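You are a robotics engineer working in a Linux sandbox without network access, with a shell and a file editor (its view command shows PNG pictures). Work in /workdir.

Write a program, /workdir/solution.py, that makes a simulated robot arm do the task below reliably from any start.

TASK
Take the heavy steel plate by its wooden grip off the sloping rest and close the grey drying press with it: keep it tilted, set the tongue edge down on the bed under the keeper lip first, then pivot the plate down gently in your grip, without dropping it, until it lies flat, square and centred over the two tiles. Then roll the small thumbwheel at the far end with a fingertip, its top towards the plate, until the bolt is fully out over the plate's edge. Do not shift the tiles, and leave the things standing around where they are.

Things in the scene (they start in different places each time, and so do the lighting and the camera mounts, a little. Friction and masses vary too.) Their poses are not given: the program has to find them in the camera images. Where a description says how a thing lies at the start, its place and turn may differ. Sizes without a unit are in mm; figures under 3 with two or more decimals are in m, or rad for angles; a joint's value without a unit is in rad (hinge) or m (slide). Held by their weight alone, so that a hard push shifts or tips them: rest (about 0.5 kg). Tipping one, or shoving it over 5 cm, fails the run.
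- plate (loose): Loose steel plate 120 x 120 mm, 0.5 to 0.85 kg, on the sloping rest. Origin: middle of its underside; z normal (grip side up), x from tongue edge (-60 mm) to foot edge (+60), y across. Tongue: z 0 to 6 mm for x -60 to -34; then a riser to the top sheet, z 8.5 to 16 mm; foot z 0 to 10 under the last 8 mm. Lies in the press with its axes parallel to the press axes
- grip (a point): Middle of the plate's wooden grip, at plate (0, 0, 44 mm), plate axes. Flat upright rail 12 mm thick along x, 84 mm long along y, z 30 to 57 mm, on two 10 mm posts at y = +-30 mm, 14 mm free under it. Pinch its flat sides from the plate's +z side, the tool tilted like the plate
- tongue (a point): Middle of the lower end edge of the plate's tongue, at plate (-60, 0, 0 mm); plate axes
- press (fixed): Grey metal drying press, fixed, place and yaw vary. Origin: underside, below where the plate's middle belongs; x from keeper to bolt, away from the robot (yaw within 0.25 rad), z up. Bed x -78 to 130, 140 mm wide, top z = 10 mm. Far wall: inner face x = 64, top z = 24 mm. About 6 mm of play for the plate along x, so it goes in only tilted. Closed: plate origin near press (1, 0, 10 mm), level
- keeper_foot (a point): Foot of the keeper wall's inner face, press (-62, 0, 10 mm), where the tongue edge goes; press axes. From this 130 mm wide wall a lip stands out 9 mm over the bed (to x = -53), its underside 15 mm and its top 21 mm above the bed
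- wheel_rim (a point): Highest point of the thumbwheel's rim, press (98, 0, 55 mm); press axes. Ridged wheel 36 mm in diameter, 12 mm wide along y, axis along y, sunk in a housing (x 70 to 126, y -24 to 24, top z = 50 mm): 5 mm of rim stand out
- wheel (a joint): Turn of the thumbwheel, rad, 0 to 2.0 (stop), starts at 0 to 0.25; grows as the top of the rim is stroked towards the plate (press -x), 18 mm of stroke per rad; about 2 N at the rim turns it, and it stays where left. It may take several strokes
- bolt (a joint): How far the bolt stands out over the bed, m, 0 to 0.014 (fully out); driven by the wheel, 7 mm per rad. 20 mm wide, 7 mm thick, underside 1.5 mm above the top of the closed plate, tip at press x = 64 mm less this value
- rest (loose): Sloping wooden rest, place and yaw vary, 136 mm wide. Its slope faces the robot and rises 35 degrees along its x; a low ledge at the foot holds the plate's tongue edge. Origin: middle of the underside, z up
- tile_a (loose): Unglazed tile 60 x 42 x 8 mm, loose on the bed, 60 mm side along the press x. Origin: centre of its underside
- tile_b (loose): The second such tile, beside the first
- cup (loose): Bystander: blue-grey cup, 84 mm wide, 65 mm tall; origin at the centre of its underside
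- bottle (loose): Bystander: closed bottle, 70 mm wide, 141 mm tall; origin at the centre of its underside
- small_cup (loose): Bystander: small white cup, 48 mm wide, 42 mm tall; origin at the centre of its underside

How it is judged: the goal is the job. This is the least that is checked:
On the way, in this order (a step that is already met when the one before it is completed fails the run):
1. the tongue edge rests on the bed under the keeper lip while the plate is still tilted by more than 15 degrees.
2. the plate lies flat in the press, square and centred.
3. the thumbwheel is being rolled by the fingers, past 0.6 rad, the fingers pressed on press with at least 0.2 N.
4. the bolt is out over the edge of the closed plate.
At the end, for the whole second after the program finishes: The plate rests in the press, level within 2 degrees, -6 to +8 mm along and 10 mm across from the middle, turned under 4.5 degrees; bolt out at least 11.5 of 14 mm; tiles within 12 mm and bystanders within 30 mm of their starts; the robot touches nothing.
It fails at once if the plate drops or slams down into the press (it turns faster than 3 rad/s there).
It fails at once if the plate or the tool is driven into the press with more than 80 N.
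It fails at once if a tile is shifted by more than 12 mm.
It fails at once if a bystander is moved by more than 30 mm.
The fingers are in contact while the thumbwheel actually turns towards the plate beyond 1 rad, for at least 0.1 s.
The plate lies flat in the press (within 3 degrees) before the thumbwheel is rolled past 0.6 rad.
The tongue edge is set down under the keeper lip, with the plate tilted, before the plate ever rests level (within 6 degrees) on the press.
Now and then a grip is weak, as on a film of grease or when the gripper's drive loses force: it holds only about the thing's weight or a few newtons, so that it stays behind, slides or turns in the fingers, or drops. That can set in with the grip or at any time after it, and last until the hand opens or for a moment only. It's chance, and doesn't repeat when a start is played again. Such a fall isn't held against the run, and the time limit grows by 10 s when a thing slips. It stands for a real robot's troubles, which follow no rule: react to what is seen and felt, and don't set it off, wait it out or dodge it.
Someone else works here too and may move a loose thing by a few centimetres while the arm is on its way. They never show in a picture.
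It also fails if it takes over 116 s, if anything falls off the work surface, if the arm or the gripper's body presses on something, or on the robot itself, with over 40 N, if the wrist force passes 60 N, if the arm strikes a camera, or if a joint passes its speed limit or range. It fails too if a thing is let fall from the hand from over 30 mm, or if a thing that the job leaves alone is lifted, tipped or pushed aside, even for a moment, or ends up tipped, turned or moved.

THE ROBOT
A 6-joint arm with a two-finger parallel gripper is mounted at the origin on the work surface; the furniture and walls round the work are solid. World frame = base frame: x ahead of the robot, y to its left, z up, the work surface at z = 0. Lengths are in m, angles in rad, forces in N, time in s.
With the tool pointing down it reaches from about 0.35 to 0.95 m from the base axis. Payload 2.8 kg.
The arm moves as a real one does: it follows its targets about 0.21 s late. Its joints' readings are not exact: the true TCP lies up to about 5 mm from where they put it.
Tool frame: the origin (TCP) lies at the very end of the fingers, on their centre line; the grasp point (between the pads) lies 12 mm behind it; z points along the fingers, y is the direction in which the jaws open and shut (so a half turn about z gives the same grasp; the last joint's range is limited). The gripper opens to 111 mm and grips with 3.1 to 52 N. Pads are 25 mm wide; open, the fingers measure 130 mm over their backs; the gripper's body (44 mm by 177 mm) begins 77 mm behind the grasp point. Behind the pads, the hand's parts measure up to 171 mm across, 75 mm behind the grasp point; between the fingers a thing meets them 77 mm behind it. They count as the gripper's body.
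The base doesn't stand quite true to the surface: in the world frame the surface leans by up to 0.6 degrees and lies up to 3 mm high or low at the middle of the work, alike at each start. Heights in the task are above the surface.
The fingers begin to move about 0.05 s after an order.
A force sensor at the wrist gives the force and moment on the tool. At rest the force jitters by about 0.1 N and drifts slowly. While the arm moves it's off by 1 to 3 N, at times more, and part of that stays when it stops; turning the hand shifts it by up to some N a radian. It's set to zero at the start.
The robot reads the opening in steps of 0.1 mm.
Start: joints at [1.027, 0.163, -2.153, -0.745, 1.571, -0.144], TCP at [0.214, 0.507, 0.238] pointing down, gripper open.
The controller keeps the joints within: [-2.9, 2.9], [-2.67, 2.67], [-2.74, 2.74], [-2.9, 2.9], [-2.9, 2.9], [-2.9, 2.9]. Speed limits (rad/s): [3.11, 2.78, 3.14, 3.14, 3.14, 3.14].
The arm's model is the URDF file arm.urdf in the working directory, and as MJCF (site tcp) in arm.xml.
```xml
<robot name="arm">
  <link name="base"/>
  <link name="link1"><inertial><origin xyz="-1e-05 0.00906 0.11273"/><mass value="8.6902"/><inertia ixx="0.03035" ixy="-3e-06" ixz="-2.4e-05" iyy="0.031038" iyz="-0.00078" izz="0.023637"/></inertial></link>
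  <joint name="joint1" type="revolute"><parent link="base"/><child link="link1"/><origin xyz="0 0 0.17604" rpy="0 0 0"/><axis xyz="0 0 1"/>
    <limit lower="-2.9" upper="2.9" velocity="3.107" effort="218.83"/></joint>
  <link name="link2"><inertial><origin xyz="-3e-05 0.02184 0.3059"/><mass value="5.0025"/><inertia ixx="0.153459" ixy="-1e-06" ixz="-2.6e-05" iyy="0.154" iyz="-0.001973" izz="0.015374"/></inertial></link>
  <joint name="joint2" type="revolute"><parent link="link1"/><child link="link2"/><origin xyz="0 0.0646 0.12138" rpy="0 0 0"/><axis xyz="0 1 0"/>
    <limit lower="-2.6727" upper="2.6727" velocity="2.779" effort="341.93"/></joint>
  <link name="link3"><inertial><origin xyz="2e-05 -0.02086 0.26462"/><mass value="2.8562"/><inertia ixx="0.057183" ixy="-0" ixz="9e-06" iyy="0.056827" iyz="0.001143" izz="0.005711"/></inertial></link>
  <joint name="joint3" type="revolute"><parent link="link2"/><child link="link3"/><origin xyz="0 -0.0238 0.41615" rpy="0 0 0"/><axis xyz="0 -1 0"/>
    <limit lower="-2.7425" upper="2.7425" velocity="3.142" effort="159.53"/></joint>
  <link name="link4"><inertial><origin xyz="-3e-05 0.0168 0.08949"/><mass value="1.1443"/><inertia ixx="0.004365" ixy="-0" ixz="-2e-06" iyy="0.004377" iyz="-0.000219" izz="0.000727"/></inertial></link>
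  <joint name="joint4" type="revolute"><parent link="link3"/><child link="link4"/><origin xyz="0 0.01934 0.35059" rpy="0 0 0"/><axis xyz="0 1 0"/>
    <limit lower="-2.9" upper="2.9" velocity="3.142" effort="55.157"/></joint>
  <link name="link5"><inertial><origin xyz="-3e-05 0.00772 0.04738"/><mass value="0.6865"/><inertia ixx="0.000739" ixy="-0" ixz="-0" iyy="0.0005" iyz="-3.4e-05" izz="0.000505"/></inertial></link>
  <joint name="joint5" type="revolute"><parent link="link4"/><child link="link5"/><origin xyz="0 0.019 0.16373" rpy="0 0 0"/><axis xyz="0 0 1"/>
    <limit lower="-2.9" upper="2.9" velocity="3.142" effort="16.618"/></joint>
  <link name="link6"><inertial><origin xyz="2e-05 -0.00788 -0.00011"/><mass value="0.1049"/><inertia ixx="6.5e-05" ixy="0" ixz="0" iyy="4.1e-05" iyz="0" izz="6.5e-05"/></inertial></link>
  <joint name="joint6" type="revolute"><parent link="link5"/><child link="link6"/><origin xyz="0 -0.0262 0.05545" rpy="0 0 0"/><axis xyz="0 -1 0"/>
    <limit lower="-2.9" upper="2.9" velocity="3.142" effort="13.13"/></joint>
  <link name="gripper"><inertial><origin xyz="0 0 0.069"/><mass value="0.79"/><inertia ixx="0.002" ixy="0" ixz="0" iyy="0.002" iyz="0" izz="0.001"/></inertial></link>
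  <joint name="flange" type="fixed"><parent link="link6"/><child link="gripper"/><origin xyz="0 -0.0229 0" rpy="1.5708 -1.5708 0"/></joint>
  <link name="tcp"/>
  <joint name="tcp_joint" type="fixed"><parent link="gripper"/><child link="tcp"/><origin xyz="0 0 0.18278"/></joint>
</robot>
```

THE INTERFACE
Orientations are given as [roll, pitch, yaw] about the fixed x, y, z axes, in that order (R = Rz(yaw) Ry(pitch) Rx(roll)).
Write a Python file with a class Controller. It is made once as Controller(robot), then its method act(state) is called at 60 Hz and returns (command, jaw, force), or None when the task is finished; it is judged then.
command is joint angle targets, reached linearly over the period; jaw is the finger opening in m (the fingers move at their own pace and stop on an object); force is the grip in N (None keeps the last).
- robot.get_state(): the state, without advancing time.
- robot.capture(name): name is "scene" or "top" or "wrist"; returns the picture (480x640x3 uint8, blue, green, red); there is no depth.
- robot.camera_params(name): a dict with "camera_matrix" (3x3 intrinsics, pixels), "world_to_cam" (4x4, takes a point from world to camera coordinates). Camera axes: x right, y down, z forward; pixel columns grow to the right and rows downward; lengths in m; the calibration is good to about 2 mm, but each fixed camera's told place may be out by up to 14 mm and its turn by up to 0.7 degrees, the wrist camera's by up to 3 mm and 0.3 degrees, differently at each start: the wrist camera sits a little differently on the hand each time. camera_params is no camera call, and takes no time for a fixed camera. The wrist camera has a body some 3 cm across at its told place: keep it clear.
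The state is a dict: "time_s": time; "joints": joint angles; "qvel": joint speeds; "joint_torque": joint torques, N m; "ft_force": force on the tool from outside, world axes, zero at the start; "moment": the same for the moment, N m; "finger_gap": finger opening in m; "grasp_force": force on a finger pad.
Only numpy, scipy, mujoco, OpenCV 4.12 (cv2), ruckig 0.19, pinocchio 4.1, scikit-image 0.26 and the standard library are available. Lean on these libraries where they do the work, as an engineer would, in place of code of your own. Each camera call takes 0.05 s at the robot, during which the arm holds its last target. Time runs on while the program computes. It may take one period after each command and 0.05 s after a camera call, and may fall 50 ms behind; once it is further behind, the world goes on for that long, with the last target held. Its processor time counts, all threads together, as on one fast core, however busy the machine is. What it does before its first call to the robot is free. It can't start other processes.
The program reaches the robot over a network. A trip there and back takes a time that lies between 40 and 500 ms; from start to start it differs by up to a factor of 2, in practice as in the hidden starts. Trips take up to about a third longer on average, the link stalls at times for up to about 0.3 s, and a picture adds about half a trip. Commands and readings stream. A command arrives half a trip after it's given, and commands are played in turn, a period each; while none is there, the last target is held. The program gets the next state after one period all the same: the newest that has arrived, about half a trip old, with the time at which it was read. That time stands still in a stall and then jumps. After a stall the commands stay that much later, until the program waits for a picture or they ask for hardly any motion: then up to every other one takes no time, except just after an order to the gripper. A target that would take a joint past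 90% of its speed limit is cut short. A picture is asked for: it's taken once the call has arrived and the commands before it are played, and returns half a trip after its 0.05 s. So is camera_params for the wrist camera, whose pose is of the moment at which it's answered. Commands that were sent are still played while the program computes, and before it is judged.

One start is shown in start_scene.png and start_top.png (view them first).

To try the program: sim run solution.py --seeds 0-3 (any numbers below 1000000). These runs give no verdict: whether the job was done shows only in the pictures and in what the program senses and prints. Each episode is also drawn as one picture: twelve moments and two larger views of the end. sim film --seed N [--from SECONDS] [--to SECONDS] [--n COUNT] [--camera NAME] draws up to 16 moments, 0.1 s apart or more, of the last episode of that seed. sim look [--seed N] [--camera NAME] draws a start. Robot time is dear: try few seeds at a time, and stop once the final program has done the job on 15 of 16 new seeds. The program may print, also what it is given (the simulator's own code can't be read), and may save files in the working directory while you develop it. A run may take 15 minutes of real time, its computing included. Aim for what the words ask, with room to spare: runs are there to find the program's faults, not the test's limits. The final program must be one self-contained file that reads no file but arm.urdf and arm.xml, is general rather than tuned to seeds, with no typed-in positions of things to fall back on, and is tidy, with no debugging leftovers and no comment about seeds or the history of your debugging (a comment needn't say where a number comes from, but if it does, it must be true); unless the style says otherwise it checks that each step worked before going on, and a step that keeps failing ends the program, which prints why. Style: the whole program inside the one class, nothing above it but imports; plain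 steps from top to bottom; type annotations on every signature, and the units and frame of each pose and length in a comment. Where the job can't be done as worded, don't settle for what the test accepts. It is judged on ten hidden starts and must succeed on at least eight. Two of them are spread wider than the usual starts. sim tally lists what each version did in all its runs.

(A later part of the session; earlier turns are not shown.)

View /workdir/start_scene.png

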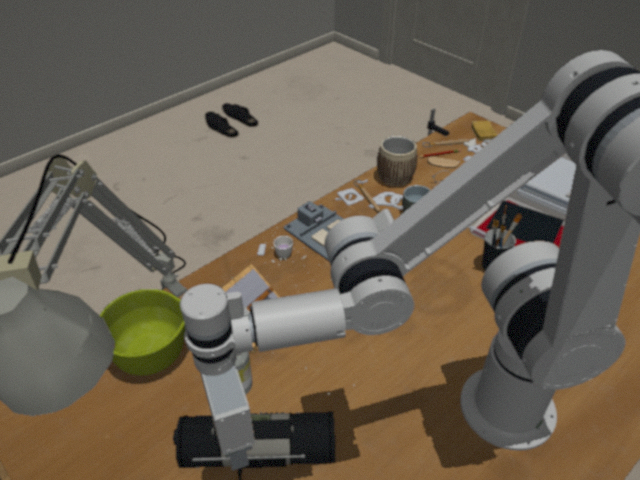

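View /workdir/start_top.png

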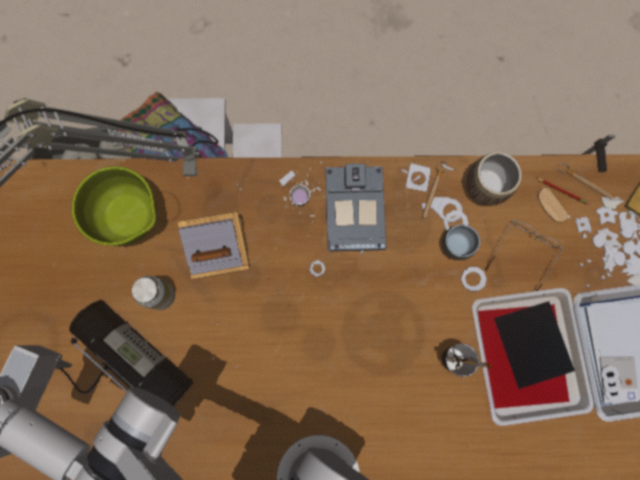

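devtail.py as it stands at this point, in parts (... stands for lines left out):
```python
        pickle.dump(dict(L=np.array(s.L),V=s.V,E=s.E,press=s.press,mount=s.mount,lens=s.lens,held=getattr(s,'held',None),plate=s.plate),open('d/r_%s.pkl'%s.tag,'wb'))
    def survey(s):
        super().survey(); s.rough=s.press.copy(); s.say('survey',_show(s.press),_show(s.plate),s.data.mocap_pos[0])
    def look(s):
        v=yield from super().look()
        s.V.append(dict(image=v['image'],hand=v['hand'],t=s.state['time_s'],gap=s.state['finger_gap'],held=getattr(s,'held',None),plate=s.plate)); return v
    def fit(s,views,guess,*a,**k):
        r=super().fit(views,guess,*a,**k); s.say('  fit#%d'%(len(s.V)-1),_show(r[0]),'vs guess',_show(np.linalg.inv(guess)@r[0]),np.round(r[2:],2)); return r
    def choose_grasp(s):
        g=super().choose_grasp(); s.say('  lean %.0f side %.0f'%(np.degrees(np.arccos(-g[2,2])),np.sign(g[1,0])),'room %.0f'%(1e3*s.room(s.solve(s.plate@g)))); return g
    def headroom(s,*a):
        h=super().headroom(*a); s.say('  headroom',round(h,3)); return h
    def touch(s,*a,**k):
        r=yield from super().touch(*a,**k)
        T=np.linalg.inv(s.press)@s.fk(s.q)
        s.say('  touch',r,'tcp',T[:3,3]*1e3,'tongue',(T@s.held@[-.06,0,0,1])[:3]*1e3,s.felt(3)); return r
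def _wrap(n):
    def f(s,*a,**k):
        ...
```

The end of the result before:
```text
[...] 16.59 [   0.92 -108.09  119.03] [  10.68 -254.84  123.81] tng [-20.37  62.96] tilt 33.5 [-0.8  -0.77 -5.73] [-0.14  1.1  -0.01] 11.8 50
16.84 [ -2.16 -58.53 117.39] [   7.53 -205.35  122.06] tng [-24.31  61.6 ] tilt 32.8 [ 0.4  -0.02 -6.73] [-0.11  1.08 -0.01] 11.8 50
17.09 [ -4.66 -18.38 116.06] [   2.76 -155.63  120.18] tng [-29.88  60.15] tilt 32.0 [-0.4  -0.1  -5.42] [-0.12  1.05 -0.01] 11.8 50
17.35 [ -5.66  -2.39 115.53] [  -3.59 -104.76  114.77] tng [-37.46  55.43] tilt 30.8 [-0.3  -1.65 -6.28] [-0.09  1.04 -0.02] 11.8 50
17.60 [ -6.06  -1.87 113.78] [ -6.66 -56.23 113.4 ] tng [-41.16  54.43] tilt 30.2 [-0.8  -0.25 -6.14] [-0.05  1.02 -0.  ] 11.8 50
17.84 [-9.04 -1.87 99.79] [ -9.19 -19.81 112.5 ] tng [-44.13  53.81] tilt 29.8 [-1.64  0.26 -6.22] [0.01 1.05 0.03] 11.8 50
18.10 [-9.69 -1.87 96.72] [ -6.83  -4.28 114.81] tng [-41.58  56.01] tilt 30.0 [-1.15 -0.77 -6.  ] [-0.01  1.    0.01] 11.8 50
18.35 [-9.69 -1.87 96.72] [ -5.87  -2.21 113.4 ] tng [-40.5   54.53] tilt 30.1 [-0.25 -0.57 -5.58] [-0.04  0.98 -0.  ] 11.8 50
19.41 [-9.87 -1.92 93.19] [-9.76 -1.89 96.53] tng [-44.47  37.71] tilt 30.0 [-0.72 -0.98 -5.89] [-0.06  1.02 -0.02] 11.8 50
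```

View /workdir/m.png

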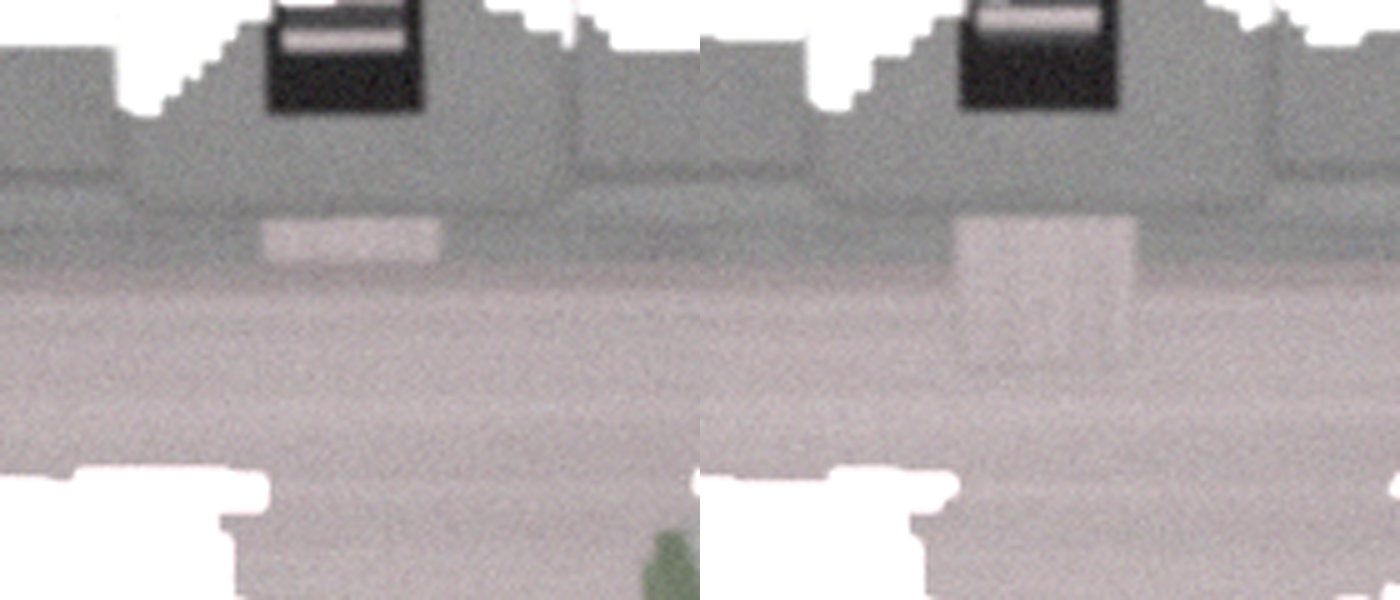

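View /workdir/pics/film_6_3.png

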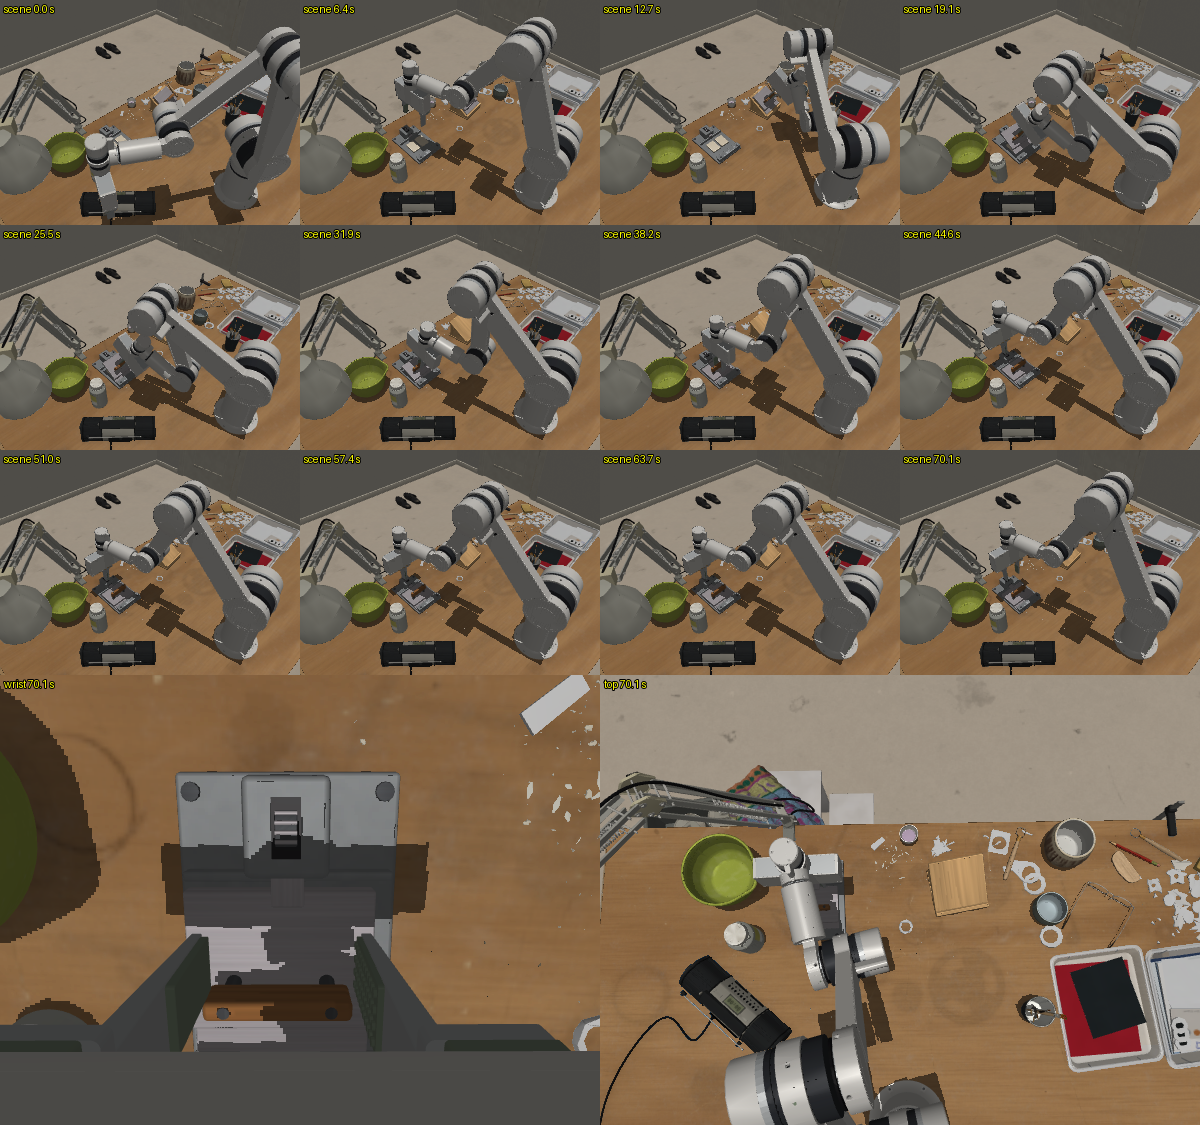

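```bash
cd /workdir; cat > edit1.py <<'E'
s=open('solution.py').read()
def between(a,b,new):
    global s
    i=s.index(a);j=s.index(b,i);s=s[:i]+new+s[j:]
def rep(a,b):
    global s
    assert s.count(a)==1,(a,s.count(a));s=s.replace(a,b)
rep('''    Steps = Generator[None, None, Any]
''','''    Steps = Generator[None, None, Any]

    class Setback(Exception):
        """The plate has to be found and taken anew."""
''')
rep('''    GRIP_FORCE = 50.0
''','''    GRIP_FORCE = 50.0  # N
    PIVOT_FORCE = 16.0  # N; soft enough for the plate to give in the fingers where it meets the bed
    HOVER = np.array([0.02, 0, 0.07])  # from the grasp to where it is sighted, plate frame, m
''')
between("        self.recent: deque","    # ------------------------------------------------------------------ the job",'''        self.recent = deque([self.state], maxlen=600)  # readings, oldest first
        self.held = np.eye(4)  # pose of the plate in the tool frame
        self.holding = False
        self.steps = self.job()

    def act(self, state: dict) -> Optional[tuple]:
        self.state = state
        if state["time_s"] > self.recent[-1]["time_s"]:
            self.recent.append(state)
        try:
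            if self.holding and not 0.008 < state["finger_gap"] < 0.018:
                self.holding = False
                self.plate = self.hand() @ self.held
                self.steps.throw(self.Setback("the plate slipped out of the fingers"))
            else:
                next(self.steps)
        except StopIteration:
            return None
        except RuntimeError as why:
            print(f"Stopped at {state['time_s']:.1f} s: {why}")
            return None
        return self.q, self.jaw, self.force

''')
between("    def job(self)","    def survey(",'''    def job(self) -> Steps:
        self.survey()
        yield from self.measure_press()
        for _ in range(5):
            try:
                yield from self.grasp_plate()
                yield from self.lift_plate()
                yield from self.carry_plate()
                yield from self.seat_tongue()
                yield from self.pivot_plate()
            except self.Setback as why:
                print(f"At {self.state['time_s']:.1f} s: {why}")
            yield from self.let_go()
            yield from self.find_plate()
            if self.is_closed():
                break
        else:
            raise RuntimeError("the plate does not come to lie in the press")
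        yield from self.roll_wheel()
        print(f"Closed and bolted at {self.state['time_s']:.1f} s")

''')
between("    def measure_press(","    # ------------------------------------------------------------------ planning",'''    def measure_press(self) -> Steps:
        """Two opposite wrist views give the pose of the press and the camera's true mount."""
        rough = self.press
        doubt = [0.03, 0.03, 0.004, 0.008, 0.008, 0.1]  # press frame, m and rad
        last_side = np.sign(self.choose_grasp()[0][1, 0])
        views = []
        for side in (-last_side, last_side):
            above = self.pose([0.025, 0, 0.18]) @ self.downward(side * np.pi / 2)  # press frame
            yield from self.travel(self.press @ above)
            views.append((yield from self.look()))
            self.press, mount, share = self.fit(views, self.press, self.PRESS, self.PRESS[:0], doubt,
                                                reach=50 / len(views) ** 2, calibrate=len(views) > 1)
            if share < 0.4:
                raise RuntimeError("the wrist camera can't make out the press")
        self.mount = mount
        error = self.press[:2, 3] - rough[:2, 3]  # of the top camera, world x and y, m
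        self.plate[:2, 3] += error
        self.data.mocap_pos[0, :2] += error

    def grasp_plate(self) -> Steps:
        """Sights the plate from just above until it is where it was thought to be, and pinches it."""
        self.jaw, self.force = 0.06, self.GRIP_FORCE
        for _ in range(4):
            grasp, room = self.choose_grasp()
            if room < -0.01:
                raise RuntimeError("the arm has no room to take the plate to the press")
            yield from self.travel(self.plate @ self.pose(self.HOVER) @ grasp)
            view = yield from self.look()
            expected = self.plate
            _, guess = self.match_plate(view["grey"], self.camera(view), expected, (0.07, 0.07), 0.4)
            self.plate, share = self.fit_plate(view, guess, [0.02, 0.02, 0.02, 0.04, 0.04, 0.1], 25)
            shift, turn = self.difference(expected, self.plate)
            if share > 0.45 and shift < 0.015 and turn < 0.12:
                break
        else:
            raise self.Setback("the plate can't be made out from above its grip")
        if self.rest is None:
            self.rest = self.plate
        self.held = np.linalg.inv(grasp)
        free = self.felt()
        if (yield from self.push(self.plate @ grasp, 0.07, lambda: self.strain(free) > 10)):
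            raise self.Setback("the fingers met something on the way to the grip")
        yield from self.settle()
        self.jaw = 0.0
        yield from self.until(lambda: self.state["grasp_force"] > 0.7 * self.GRIP_FORCE, 2.0)
        if not 0.010 < self.state["finger_gap"] < 0.016:
            raise self.Setback("the fingers did not close on the grip")
        if self.state["grasp_force"] < 0.5 * self.GRIP_FORCE:
            raise self.Setback("the grip is too weak")
        self.holding = True

    def lift_plate(self) -> Steps:
        """Lifts the plate tilted. If it slides in the fingers, it is put back for a new grip."""
        start = self.fk(self.q) @ self.held
        yaw, tilt = np.arctan2(start[1, 0], start[0, 0]), np.arcsin(start[2, 0])
        tongue = (start @ [-0.06, 0, 0, 1])[:3]  # world, m
        raised = self.pose(tongue, yaw, max(tilt, self.ENTRY_TILT)) @ self.pose([0.06, 0, 0])
        x, y, z = self.tongue(start)
        if -0.066 < x < -0.047 and abs(y) < 0.06 and abs(z) < 0.008:
            # Under the lip it can only be swung up and drawn out the way it went in.
            yield from self.swing(x, y, z + 0.001, tilt, -0.054, self.ENTRY_TILT)
            yield from self.carry_to(self.entry(-0.045, 0.006, y=y), 0.03)
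            yield from self.carry_to(self.entry(-0.044, 0.03, y=y), 0.05)
            return
        yield from self.carry_to(self.pose([0, 0, 0.035]) @ raised, 0.06)
        shift, turn = yield from self.check_hold()
        if shift > 0.007 or turn > 0.08:
            yield from self.carry_to(self.pose([0, 0, 0.005]) @ start, 0.05)
            yield from self.settle()
            yield from self.touch(np.array([0, 0, -0.01]), self.felt(), 3.0)
            raise self.Setback("the plate slid in the fingers")

    def carry_plate(self) -> Steps:
        """Carries the plate low, but clear of the rest and the press, to just above the lip."""
        start, goal = self.fk(self.q) @ self.held, self.entry(-0.04, 0.045)
        rise = self.pose([0, 0, self.headroom(start, goal)])
        yield from self.carry_to(rise @ start, 0.1)
        yield from self.carry_to(rise @ goal, 0.2)
        yield from self.carry_to(self.entry(-0.042, 0.032), 0.08)

    def seat_tongue(self) -> Steps:
        """Threads the tongue between the lip and the tiles, and feels for the bed and the wall."""
        back, down = -self.press[:3, 0], -self.press[:3, 2]
        for _ in range(3):
            yield from self.check_hold()
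            yield from self.carry_to(self.entry(-0.0445, 0.027), 0.04)
            self.hanging = self.felt()  # force on the tool with the plate free, world axes, N
            if (yield from self.thread_tongue()):
                on_bed = yield from self.touch(0.009 * down, self.hanging, 3.0)
                self.aim(self.pose(-0.0003 * down) @ self.fk(self.q))
                at_wall = on_bed and (yield from self.touch(0.011 * back, self.hanging, 7.0))
                x, _, z = self.tongue(self.hand() @ self.held)
                if at_wall and x < -0.0555 and abs(z) < 0.006:
                    return
                yield from self.carry_to(self.entry(-0.045, z + 0.004), 0.02)
            yield from self.carry_to(self.entry(-0.042, 0.032), 0.04)
        raise RuntimeError("the tongue does not go under the keeper lip")

    def thread_tongue(self) -> Steps:
        """Returns whether the tongue got to just above the bed, at the lip, without a knock."""
        for x, z, speed in ((-0.0455, 0.0065, 0.02), (-0.0535, 0.004, 0.012)):  # m, m, m/s
            goal = self.entry(x, z) @ np.linalg.inv(self.held)
            if (yield from self.push(goal, speed, lambda: self.strain(self.hanging) > 9)):
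                return False
        return True

    def pivot_plate(self) -> Steps:
        """Swings the plate down about its tongue edge, which stays just off the keeper wall."""
        down = -self.press[:3, 2]
        x, _, z = self.tongue(self.fk(self.q) @ self.held)
        yield from self.carry_to(self.entry(x + 0.0015, z - 0.0004), 0.01)
        yield from self.until(lambda: False, 0.5)
        if not (yield from self.touch(0.004 * down, self.hanging, 3.0)):
            print("The grip gives way; the bed bears the tongue")
        z = min(z, self.tongue(self.fk(self.q) @ self.held)[2]) - 0.0005
        self.force = self.PIVOT_FORCE
        # The tongue's upper corner met the wall, so its lower edge may move 3 mm nearer when level.
        yield from self.swing(x + 0.0015, 0, z, self.ENTRY_TILT, x - 0.001, 0)
        yield from self.settle()
        yield from self.touch(0.003 * down, self.hanging, 12.0)
        yield from self.until(lambda: False, 0.2)
        self.plate = self.hand() @ self.held

    def let_go(self) -> Steps:
        self.holding = False
        self.jaw, self.force = 0.06, self.GRIP_FORCE
        if not (yield from self.until(lambda: self.state["finger_gap"] > 0.03, 2.5)):
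            raise RuntimeError("the gripper does not open")
        tool = self.fk(self.q)
        yield from self.move(tool @ self.held @ self.pose(self.HOVER) @ np.linalg.inv(self.held), 0.15)
        self.jaw = 0.111

    def find_plate(self) -> Steps:
        """Looks down on where the plate was last; it may lie flat, on the rest, or propped up."""
        last = self.plate
        yaw = np.arctan2(last[1, 0], last[0, 0])
        side = np.sign(self.fk(self.q)[:3, 0] @ last[:3, 1])
        yield from self.travel(self.pose([*last[:2, 3], 0.17], yaw) @ self.downward(side * np.pi / 2))
        view = yield from self.look()
        self.plate, best = self.fit_plate(view, last, [0.01, 0.01, 0.01, 0.04, 0.04, 0.05], 12)
        if best > 0.6:
            return
        lies = [(0, 0, 0), (0.012, 0, 0), (0.02, 0.15, 0), (0.03, 0.33, 0), (0.02, 0, 0.25),
                (0.02, 0, -0.25), (0.045, 0.4, 0.4), (0.045, 0.4, -0.4),
                (self.REST_HEIGHT, self.REST_TILT, 0)]  # height (m), tilt and roll (rad)
        for height, tilt, roll in lies:
            around = (self.pose([*last[:2, 3], self.press[2, 3] + height], yaw, tilt)
                      @ self.nudge([0, 0, 0, roll, 0, 0]))
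            _, guess = self.match_plate(view["grey"], self.camera(view), around, (0.11, 0.11), 0.8, 0.1)
            plate, share = self.fit_plate(view, guess, [0.02, 0.02, 0.02, 0.15, 0.15, 0.1], 25)
            if share > best:
                self.plate, best = plate, share
        if best < 0.35:
            raise RuntimeError("the plate is not to be seen lying grip up")

    def is_closed(self) -> bool:
        plate = np.linalg.inv(self.press) @ self.plate  # press frame
        yaw, pitch, roll = Rotation.from_matrix(plate[:3, :3]).as_euler("ZYX")
        return bool(np.all(np.abs(plate[:3, 3] - [0.001, 0, 0.01]) < [0.006, 0.007, 0.005])
                    and max(abs(pitch), abs(roll), abs(yaw)) < 0.06)

    def roll_wheel(self) -> Steps:
        """Strokes the rim with the shut fingers' tips until the wheel is felt to be at its stop."""
        def tip(x: float, z: float) -> np.ndarray:
            """Tool pose at x and z (m, press axes) from the top of the rim."""
            return self.press @ self.pose([0.098 + x, 0, 0.055 + z]) @ self.downward(0)

        self.jaw = 0.0
        yield from self.travel(tip(0.008, 0.05))
        yield from self.move(tip(0.008, 0.006), 0.08)
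        yield from self.settle()
        free, rolled = self.felt(), 0.0
        for _ in range(7):
            if not (yield from self.touch(-0.012 * self.press[:3, 2], free, 5.0)):
                raise RuntimeError("the fingers do not find the thumbwheel")
            began = self.state["time_s"]
            rim = (np.linalg.inv(tip(0, 0)) @ self.fk(self.q))[2, 3] * -1  # height as felt, m
            yield from self.move(tip(-0.013, rim), 0.014)
            yield from self.move(tip(-0.014, rim + 0.005), 0.03)
            yield from self.move(tip(0.008, rim + 0.0035), 0.06)
            yield from self.settle(0.0)
            length, drag = self.stroke_felt(began, free)
            rolled += length
            if drag > 4.2 and rolled > 0.03:
                break
        else:
            raise RuntimeError("the thumbwheel is not felt to reach its stop")
        yield from self.move(tip(0.008, 0.06), 0.1)
        yield from self.settle()

    def stroke_felt(self, began: float, free: np.ndarray) -> tuple:
        """How far (m) the fingers went pressed on the rim since time began (s), and the most drag
        (N) that they met for a fifth of a second. free is the force felt out of contact."""
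        states = [state for state in self.recent if state["time_s"] >= began]
        forces = (np.array([state["ft_force"] for state in states]) - free) @ self.press[:3, :3]
        along = np.array([self.fk(state["joints"])[:3, 3] for state in states]) @ self.press[:3, 0]
        pressed = forces[:, 2] > 2.5
        length = np.ptp(along[pressed]) if pressed.any() else 0.0
        return length, np.convolve(forces[:, 0], np.ones(12) / 12).max()

    def check_hold(self) -> Steps:
        """Measures how the plate sits in the fingers; returns by how much (m, rad) that changed."""
        view = yield from self.look()
        expected = view["hand"] @ self.held
        plate, share = self.fit_plate(view, expected, [0.001, 0.01, 0.01, 0.1, 0.005, 0.005], 20)
        if share < 0.5:
            tries = [self.fit_plate(view, expected @ self.nudge([0, 0, -0.01, roll, 0, 0]),
                                    [0.001, 0.01, 0.01, 0.2, 0.02, 0.005], 40)
                     for roll in (-0.5, -0.25, 0, 0.25, 0.5)]
            plate, share = max([(plate, share + 0.1)] + tries, key=lambda found: found[1])
        self.held = np.linalg.inv(view["hand"]) @ plate
        return self.difference(expected, plate)

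''')
between("    def entry(","    def choose_grasp(",'''    def entry(self, x: float, z: float, tilt: float = ENTRY_TILT, y: float = 0.0) -> np.ndarray:
        """Plate pose with the tongue edge at press x and y (m) and z (m) above the bed."""
        return self.press @ self.pose([x, y, 0.01 + z], 0, tilt) @ self.pose([0.06, 0, 0])

    def tongue(self, plate: np.ndarray) -> np.ndarray:
        """Press x and y (m) of a plate pose's tongue edge, and its height (m) above the bed."""
        return (np.linalg.inv(self.press) @ plate @ [-0.06, 0, 0, 1])[:3] - [0, 0, 0.01]

''')
rep("def choose_grasp(self) -> np.ndarray:","def choose_grasp(self) -> tuple:")
rep('''keep the folded arm clear of itself and of the bottle."""''','''keep the folded arm clear of itself and of the bottle. Also that clearance (m)."""''')
rep("self.entry(-0.04, 0.06, self.ENTRY_TILT)","self.entry(-0.04, 0.06)")
rep("[self.plate @ self.pose([0.02, 0, 0.07]), self.plate","[self.plate @ self.pose(self.HOVER), self.plate")
rep("self.entry(-0.059, 0, self.ENTRY_TILT), self","self.entry(-0.059, 0), self")
rep("self.nudge([0, 0, 0.044, side","self.nudge([0, 0, 0.043, side")
rep('''        if best_room < -0.005:
            raise RuntimeError("the arm has no room to take the plate to the press")
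        return best
''','''        return best, best_room
''')
rep("np.linalg.inv(self.plate) @ swept","np.linalg.inv(self.rest) @ swept")
rep("(0.018 - z[over]) / self.plate[2, 2]","(0.018 - z[over]) / self.rest[2, 2]")
rep('''        self.holding = False
        self.steps = self.job()''','''        self.holding = False
        self.rest: Optional[np.ndarray] = None  # pose of the plate as it lay on the rest
        self.steps = self.job()''')
rep("if self.room(end) < -0.005:","if self.room(end) < -0.01:")
between("    def move(self","    def until(",'''    def move(self, goal: np.ndarray, speed: float) -> Steps:
        """Straight move of the tool at up to speed (m/s)."""
        yield from self.push(goal, speed, lambda: False)

    def carry_to(self, plate: np.ndarray, speed: float) -> Steps:
        """Straight move of the held plate to a pose, at up to speed (m/s)."""
        yield from self.move(plate @ np.linalg.inv(self.held), speed)

    def push(self, goal: np.ndarray, speed: float, met: Callable[[], bool]) -> Steps:
        """Straight move of the tool that ends early if met(); returns whether it did. The targets
        run ahead of the readings, so they are then taken back to where the tool was read to be."""
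        start = self.fk(self.q)
        shift, turn = self.difference(start, goal)
        for s in self.profile(max(shift, 0.2 * turn), speed, 0.4):
            if met():
                way = goal[:3, 3] - start[:3, 3]
                gone = way @ (self.hand() - start)[:3, 3] / max(shift, 1e-4) ** 2
                self.aim(self.blend(start, goal, np.clip(gone, -0.2, s)))
                return True
            self.aim(self.blend(start, goal, s))
            yield
        return False

    def touch(self, way: np.ndarray, free: np.ndarray, force: float) -> Steps:
        """Creeps along way (m, world axes) until opposed by force (N) more than the force free that
        is felt out of contact; returns whether it was."""
        def met() -> bool:
            return (free - self.felt(3)) @ way / np.linalg.norm(way) > force

        return ((yield from self.push(self.pose(way) @ self.fk(self.q), 0.003, met))
                or (yield from self.until(met, 0.6)))

    def swing(self, x: float, y: float, z: float, tilt: float, end_x: float, end_tilt: float) -> Steps:
        """Turns the held plate from tilt to end_tilt about its tongue edge, which is at press x and
        y and at z above the bed (m), and slides to end_x meanwhile."""
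        for s in self.profile(abs(end_tilt - tilt), 0.16, 0.2):
            plate = self.entry(x + s * (end_x - x), z, tilt + s * (end_tilt - tilt), y)
            self.aim(plate @ np.linalg.inv(self.held))
            yield

    def settle(self, dwell: float = 0.2) -> Steps:
        """Holds until the readings have caught up with the targets, and then for dwell (s)."""
        yield from self.until(lambda: self.difference(self.hand(), self.fk(self.q))[0] < 0.0015, 1.3)
        yield from self.until(lambda: False, dwell)

''')
rep('''        return np.mean([state["ft_force"] for state in list(self.recent)[-count:]], axis=0)
''','''        newest = itertools.islice(reversed(self.recent), count)
        return np.mean([state["ft_force"] for state in newest], axis=0)

    def strain(self, free: np.ndarray) -> float:
        """How far (N) the force on the tool is from the force free that is felt out of contact."""
        return float(np.linalg.norm(self.felt(3) - free))
''')
between("        yield from self.until(lambda: False, 0.35)","    def camera(",'''        yield from self.until(lambda: False, 0.4)
        image = self.robot.capture("wrist")
        self.state = self.robot.get_state()
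        self.recent.extend([self.state] * 3)
        return self.read_picture(image, self.hand(), self.state["finger_gap"])

    def read_picture(self, image: np.ndarray, hand: np.ndarray, gap: float) -> dict:
        """A view: the tool pose and maps of a wrist picture taken with the fingers gap (m) apart."""
        smooth = cv2.GaussianBlur(image.astype(np.float32), (0, 0), 0.7)
        blue, red = smooth[..., 0], smooth[..., 2]
        view = {"hand": hand, "wood": (red - blue) / (red + blue + 8), "light": np.log(red + blue + 8),
                "grey": self.greyness(image), "hidden": np.zeros(red.shape, np.uint8)}
        # The hand's body fills the bottom of the picture, and the fingers reach up from there.
        view["hidden"][370:] = 1
        for side in (-1, 1):
            finger = np.array([[x, side * (gap / 2 + y), z] for x in (-0.016, 0.016)  # tool frame, m
                               for y, z in ((-0.002, 0.003), (0.009, 0.003), (-0.002, -0.06),
                                            (0.022, -0.06))])
            self.fill(view["hidden"], self.project(self.camera(view) @ hand, finger), 1)
        view["grey"][view["hidden"] > 0] = 0.5
        view["press"] = self.silhouette(self.camera(view) @ self.press, self.PRESS)
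        return view

''')
between("    def match_plate(","    def find_bottle(",'''    def match_plate(self, grey: np.ndarray, camera: np.ndarray, around: np.ndarray, span: tuple,
                    turn: float = 0.9, step: float = 0.05) -> tuple:
        """The plate shows as a grey square, mostly on wood, with a wooden bar across it."""
        return self.match(grey, camera, around, span, np.arange(-turn, turn + 0.01, step),
                          [((-0.075, 0.075, 0.075, 0.01), -0.4), ((-0.06, 0.06, 0.06, 0.012), 0.7),
                           ((-0.025, 0.025, 0.05, 0.04), 0.3), ((-0.006, 0.006, 0.042, 0.05), -0.6)])

''')
rep('''    def fit(self, views''','''    def fit_plate(self, view: dict, guess: np.ndarray, doubt: list, reach: float) -> tuple:
        """The plate's pose in a wrist view, and the share of its outline that was found."""
        plate, _, share = self.fit([view], guess, self.PLATE, self.RAIL, doubt, reach)
        return plate, share

    def fit(self, views''')
between('''        """Looks across a thing's outline''',"    def outline(",'''        """Looks across a thing's outline, radius pixels either way, for the step from grey to wood;
        where the plate lies before something grey, for a step in brightness close by.
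        Returns the points (m, the thing's frame), normals and pixels found, and the number tried."""
        on_grey, on_wood = self.silhouette(camera, grey), self.silhouette(camera, wood)
        outer, normals = self.outline(camera, grey)
        pixels = self.project(camera, outer)
        keep = self.sample(on_grey | on_wood, pixels + 3 * normals) == 0
        keep &= self.sample(on_wood, pixels - 3 * normals) == 0
        inner, outward = self.outline(camera, wood)
        backed = self.sample(on_grey, self.project(camera, inner) + 4 * outward) == 1
        points = np.vstack([outer[keep], inner[backed]])
        normals = np.vstack([normals[keep], -outward[backed]])
        is_outer = np.arange(len(points)) < keep.sum()
        keep = self.sample(view["hidden"], self.project(camera, points)) == 0
        points, normals, is_outer = points[keep], normals[keep], is_outer[keep]
        pixels = self.project(camera, points)

        offset, height = self.step_across(view["wood"], pixels, normals, radius, False)
        found = height > 0.09
        if len(wood):
            found &= ~(is_outer & (self.sample(view["press"], pixels + 3 * normals) == 1))
            if radius < 8:
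                other, height = self.step_across(view["light"], pixels, normals, radius, True)
                offset = np.where(found, offset, other)
                found |= is_outer & (height > 0.08)
        return points[found], normals[found], (pixels + offset[:, None] * normals)[found], len(points)

    def step_across(self, values: np.ndarray, pixels: np.ndarray, normals: np.ndarray, radius: float,
                    either_way: bool) -> tuple:
        """Offset (pixels) and height of the steepest rise of a map along each normal."""
        offsets = np.arange(-radius - 2, radius + 2.1, 0.5)
        across = self.sample(values, pixels[:, None] + offsets[:, None] * normals[:, None], 1)
        steps, offsets = across[:, 6:] - across[:, :-6], offsets[3:-3]
        steps = np.abs(steps) if either_way else steps
        peak = np.argmax((steps * (1 - 0.3 * np.abs(offsets) / radius))[:, 1:-1], axis=1) + 1
        left, top, right = (steps[np.arange(len(peak)), peak + i] for i in (-1, 0, 1))
        fine = np.clip(0.5 * (left - right) / np.minimum(left - 2 * top + right, -1e-6), -1, 1)
        return offsets[peak] + 0.5 * fine, top

    def silhouette(self, camera: np.ndarray, boxes: np.ndarray) -> np.ndarray:
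        mask = np.zeros((480, 640), np.uint8)
        for box in boxes:
            self.fill(mask, self.project(camera, self.corners(box)), 1)
        return mask

''')
open('solution.py','w').write(s)
s=open('devtail.py').read()
between("    def look(s)","    def fit(s",'''    def read_picture(s,image,hand,gap):
        s.V.append(dict(image=image,hand=hand,t=s.state['time_s'],gap=gap,held=s.held,plate=s.plate)); return super().read_picture(image,hand,gap)
    def stroke_felt(s,*a):
        r=super().stroke_felt(*a); s.say('  stroke %.1f mm drag %.1f'%(r[0]*1e3,r[1])); return r
    def is_closed(s):
        r=super().is_closed(); s.say('CLOSED' if r else 'not closed',_show(np.linalg.inv(s.press)@s.plate)); return r
''')
between("    def choose_grasp(s)","    def headroom",'''    def choose_grasp(s):
        g,r=super().choose_grasp(); s.say('  lean %.0f side %.0f'%(np.degrees(np.arccos(-g[2,2])),np.sign(g[1,0])),'room %.0f'%(1e3*r)); return g,r
''')
rep("'follow')","'push','carry_to','swing','check_hold','let_go','find_plate','thread_tongue','measure_press','carry_plate','roll_wheel')")
rep("_show(r[0]),'vs guess',","_show(r[0])[[2,4,5]],'vs guess',")
rep("'tcp',T[:3,3]*1e3,'tongue',(T@s.held@[-.06,0,0,1])[:3]*1e3,s.felt(3))","(T@s.held@[-.06,0,0,1])[:3]*1e3 if s.holding else T[:3,3]*1e3,s.felt(3))")
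open('devtail.py','w').write(s)
E
python edit1.py; sh go.sh 1-2
```

```text
seed 1: ran (56.19 s)
  peaks (forces smoothed over 0.04 s; joint_speed as a share of its limit): {'wrist_N': 32.27, 'joint_speed': 0.7}
  printed:
    0.0 survey [446.  288.    0.  -14.3   0.    0. ] [ 498.  -128.    59.   -28.6  -35.    -0. ] [0.29 0.24 0.07]
    0.0   lean 10 side -1 room 26
    2.9   fit#0 [ 1.4 -0.   0.2] vs guess [ 18.3 -17.3   1.4   1.6  -0.    0.2] [0.95]
    5.8   fit#1 [ 1.7 -0.1  0.3] vs guess [ 1.1  3.3  0.3 -0.  -0.1  0.1] [0.95]
    5.8   lean 10 side -1 room 27
    8.4   fit#2 [ 61.3 -34.9  -0.9] vs guess [ 1.6  0.3  1.7  1.3  0.1 -0. ] [0.8]
    11.2 grasp_plate -> None F [-1.76  3.24 -1.32] gap 11.8 g 50
    tag 446_288
    13.0   fit#3 [ 96.  -34.9   0.6] vs guess [-0.2  0.6  0.1  0.   0.   0.7] [0.92]
    13.0 lift_plate -> None F [-2.21  3.26 -9.28] gap 11.8 g 50
    13.0   headroom 0.0
    17.2   fit#4 [ 74.2 -30.1   0.7] vs guess [ 0.2 -0.  -0.2  0.  -0.   0.3] [0.85]
    21.2   touch True [-53.5   -0.    10.91] [-2.53  2.65 -6.29]
    24.7   touch True [-59.79  -0.    11.21] [4.25 2.01 9.64]
    24.7 seat_tongue -> None F [2.76 2.51 9.41] gap 11.8 g 50
    25.5   touch True [-58.29  -0.    11.18] [10.11  3.51  6.02]
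    31.2   touch True [-60.79  -0.    10.92] [-6.76 -2.47 30.34]
    31.4 pivot_plate -> None F [-6.86 -2.55 30.41] gap 12.0 g 16
    34.6   fit#5 [ 9.9 -3.   1.3] vs guess [ 2.6  2.4 -2.8 -0.2 -2.1  1. ] [0.7]
    34.6 CLOSED [ 1.4  5.1  8.1  0.1 -2.9  0.9]
    39.6   touch True [106.    -0.    57.16] [-3.49 -1.55  5.78]
    42.8   stroke 18.1 mm drag 2.1
    44.6   touch True [105.99  -0.    57.12] [-3.5  -2.32  5.59]
    47.9   stroke 14.2 mm drag 1.9
    49.7   touch True [105.99  -0.    57.19] [-3.61 -1.69  5.35]
    52.9   stroke 14.9 mm drag 6.6
    Closed and bolted at 54.5 s
seed 2: ran (88.17 s)
  peaks (forces smoothed over 0.04 s; joint_speed as a share of its limit): {'wrist_N': 43.4, 'joint_speed': 0.7}
  printed:
    0.0 survey [ 554.  -180.     0.   -11.5    0.     0. ] [594.  280.   59.   -8.6 -35.    0. ] [0.45 0.39 0.07]
    0.0   lean 10 side 1 room 41
    4.2   fit#0 [ 2.3 -0.1  0.1] vs guess [-11.2  -0.6   2.3  -0.8  -0.1   0.1] [0.92]
    7.5   fit#1 [ 2.5 -0.   0.1] vs guess [ 1.8 -2.2  0.2  0.2  0.1  0. ] [0.92]
    7.5   lean 10 side 1 room 41
    10.2   fit#2 [ 60.3 -34.8   2.1] vs guess [ 0.3  0.9  1.4 -2.8  0.2  0.1] [0.84]
    13.3 grasp_plate -> None F [ 0.49 -0.02  1.22] gap 11.8 g 50
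    tag 554_-180
    15.4   fit#3 [ 94.3 -34.8  -0.7] vs guess [-0.2 -2.  -1.  -0.2  0.  -0.8] [0.74]
    15.4 lift_plate -> None F [-0.32  0.05 -6.83] gap 11.8 g 50
    15.4   headroom 0.0
    20.1   fit#4 [ 75.3 -30.1  -0.6] vs guess [ 0.4 -0.1  0.5  0.1 -0.  -0.6] [0.85]
    24.6   touch True [-53.51   0.    10.18] [-0.35  0.13 -3.78]
    27.2   touch True [-58.81   0.    10.48] [ 6.8  -0.99  0.2 ]
    27.2 seat_tongue -> None F [ 5.57 -1.04  1.21] gap 11.8 g 50
    27.9   touch True [-57.32   0.    10.88] [11.61 -0.76 -3.13]
    33.7   touch True [-59.81   0.    10.58] [-4.63  3.32 22.22]
    33.8 pivot_plate -> None F [-4.57  3.26 22.11] gap 11.9 g 16
    37.5   fit#5 [14.9 -4.1  0.6] vs guess [ 4.9 -0.2  1.4  0.3 -3.6  0.4] [0.86]
    37.5 not closed [ 3.7 -4.2 12.4 -0.  -4.   0.5]
    37.5   lean 0 side -1 room 54
    40.8   fit#6 [ 6.5 -3.2  1. ] vs guess [-3.   1.8 -8.2 -0.5  0.9  0.4] [0.54]
    44.1 grasp_plate -> None F [-1.74  0.29  0.9 ] gap 12.2 g 50
    47.2   fit#7 [ 71.7 -30.   -0.9] vs guess [-0.3  1.4  4.4 -0.1 -0.  -1. ] [0.84]
    47.2 lift_plate -> None F [  7.17  -1.73 -10.81] gap 11.8 g 50
    47.2   headroom 0.005
    50.0   fit#8 [ 74.3 -30.1  -1.2] vs guess [-0.1 -0.2 -0.6 -0.  -0.  -1.4] [0.84]
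    54.5   touch True [-53.51   0.    10.23] [-1.69  0.81 -4.22]
    57.7   touch True [-59.75   0.    10.53] [ 5.71 -0.63 -8.8 ]
    57.7 seat_tongue -> None F [ 5.17 -0.33 -8.65] gap 11.8 g 50
    60.3   touch True [-58.25   0.     6.14] [ 6.37 -0.53 -4.01]
    66.0   touch True [-60.75   0.     6.24] [-8.85  2.87 32.98]
    66.2 pivot_plate -> None F [-8.85  3.06 32.98] gap 11.9 g 16
    69.9   fit#9 [11.2 -3.   0.6] vs guess [ 3.4 -0.6  0.4  0.1 -2.2  0.4] [0.89]
    69.9 CLOSED [ 3.4 -4.9  8.7 -0.2 -3.   0.5]
    75.1   touch True [105.99   0.    57.12] [-1.33  0.81  5.46]
    78.9   stroke 20.6 mm drag 2.7
    81.0   touch True [105.99   0.    57.19] [-1.69  1.41  5.2 ]
    84.6   stroke 17.3 mm drag 6.1
    Closed and bolted at 86.4 s
seed 1 drawn, picture: /workdir/pics/film_8_1.png
seed 2 drawn, picture: /workdir/pics/film_8_2.png
2 run
```

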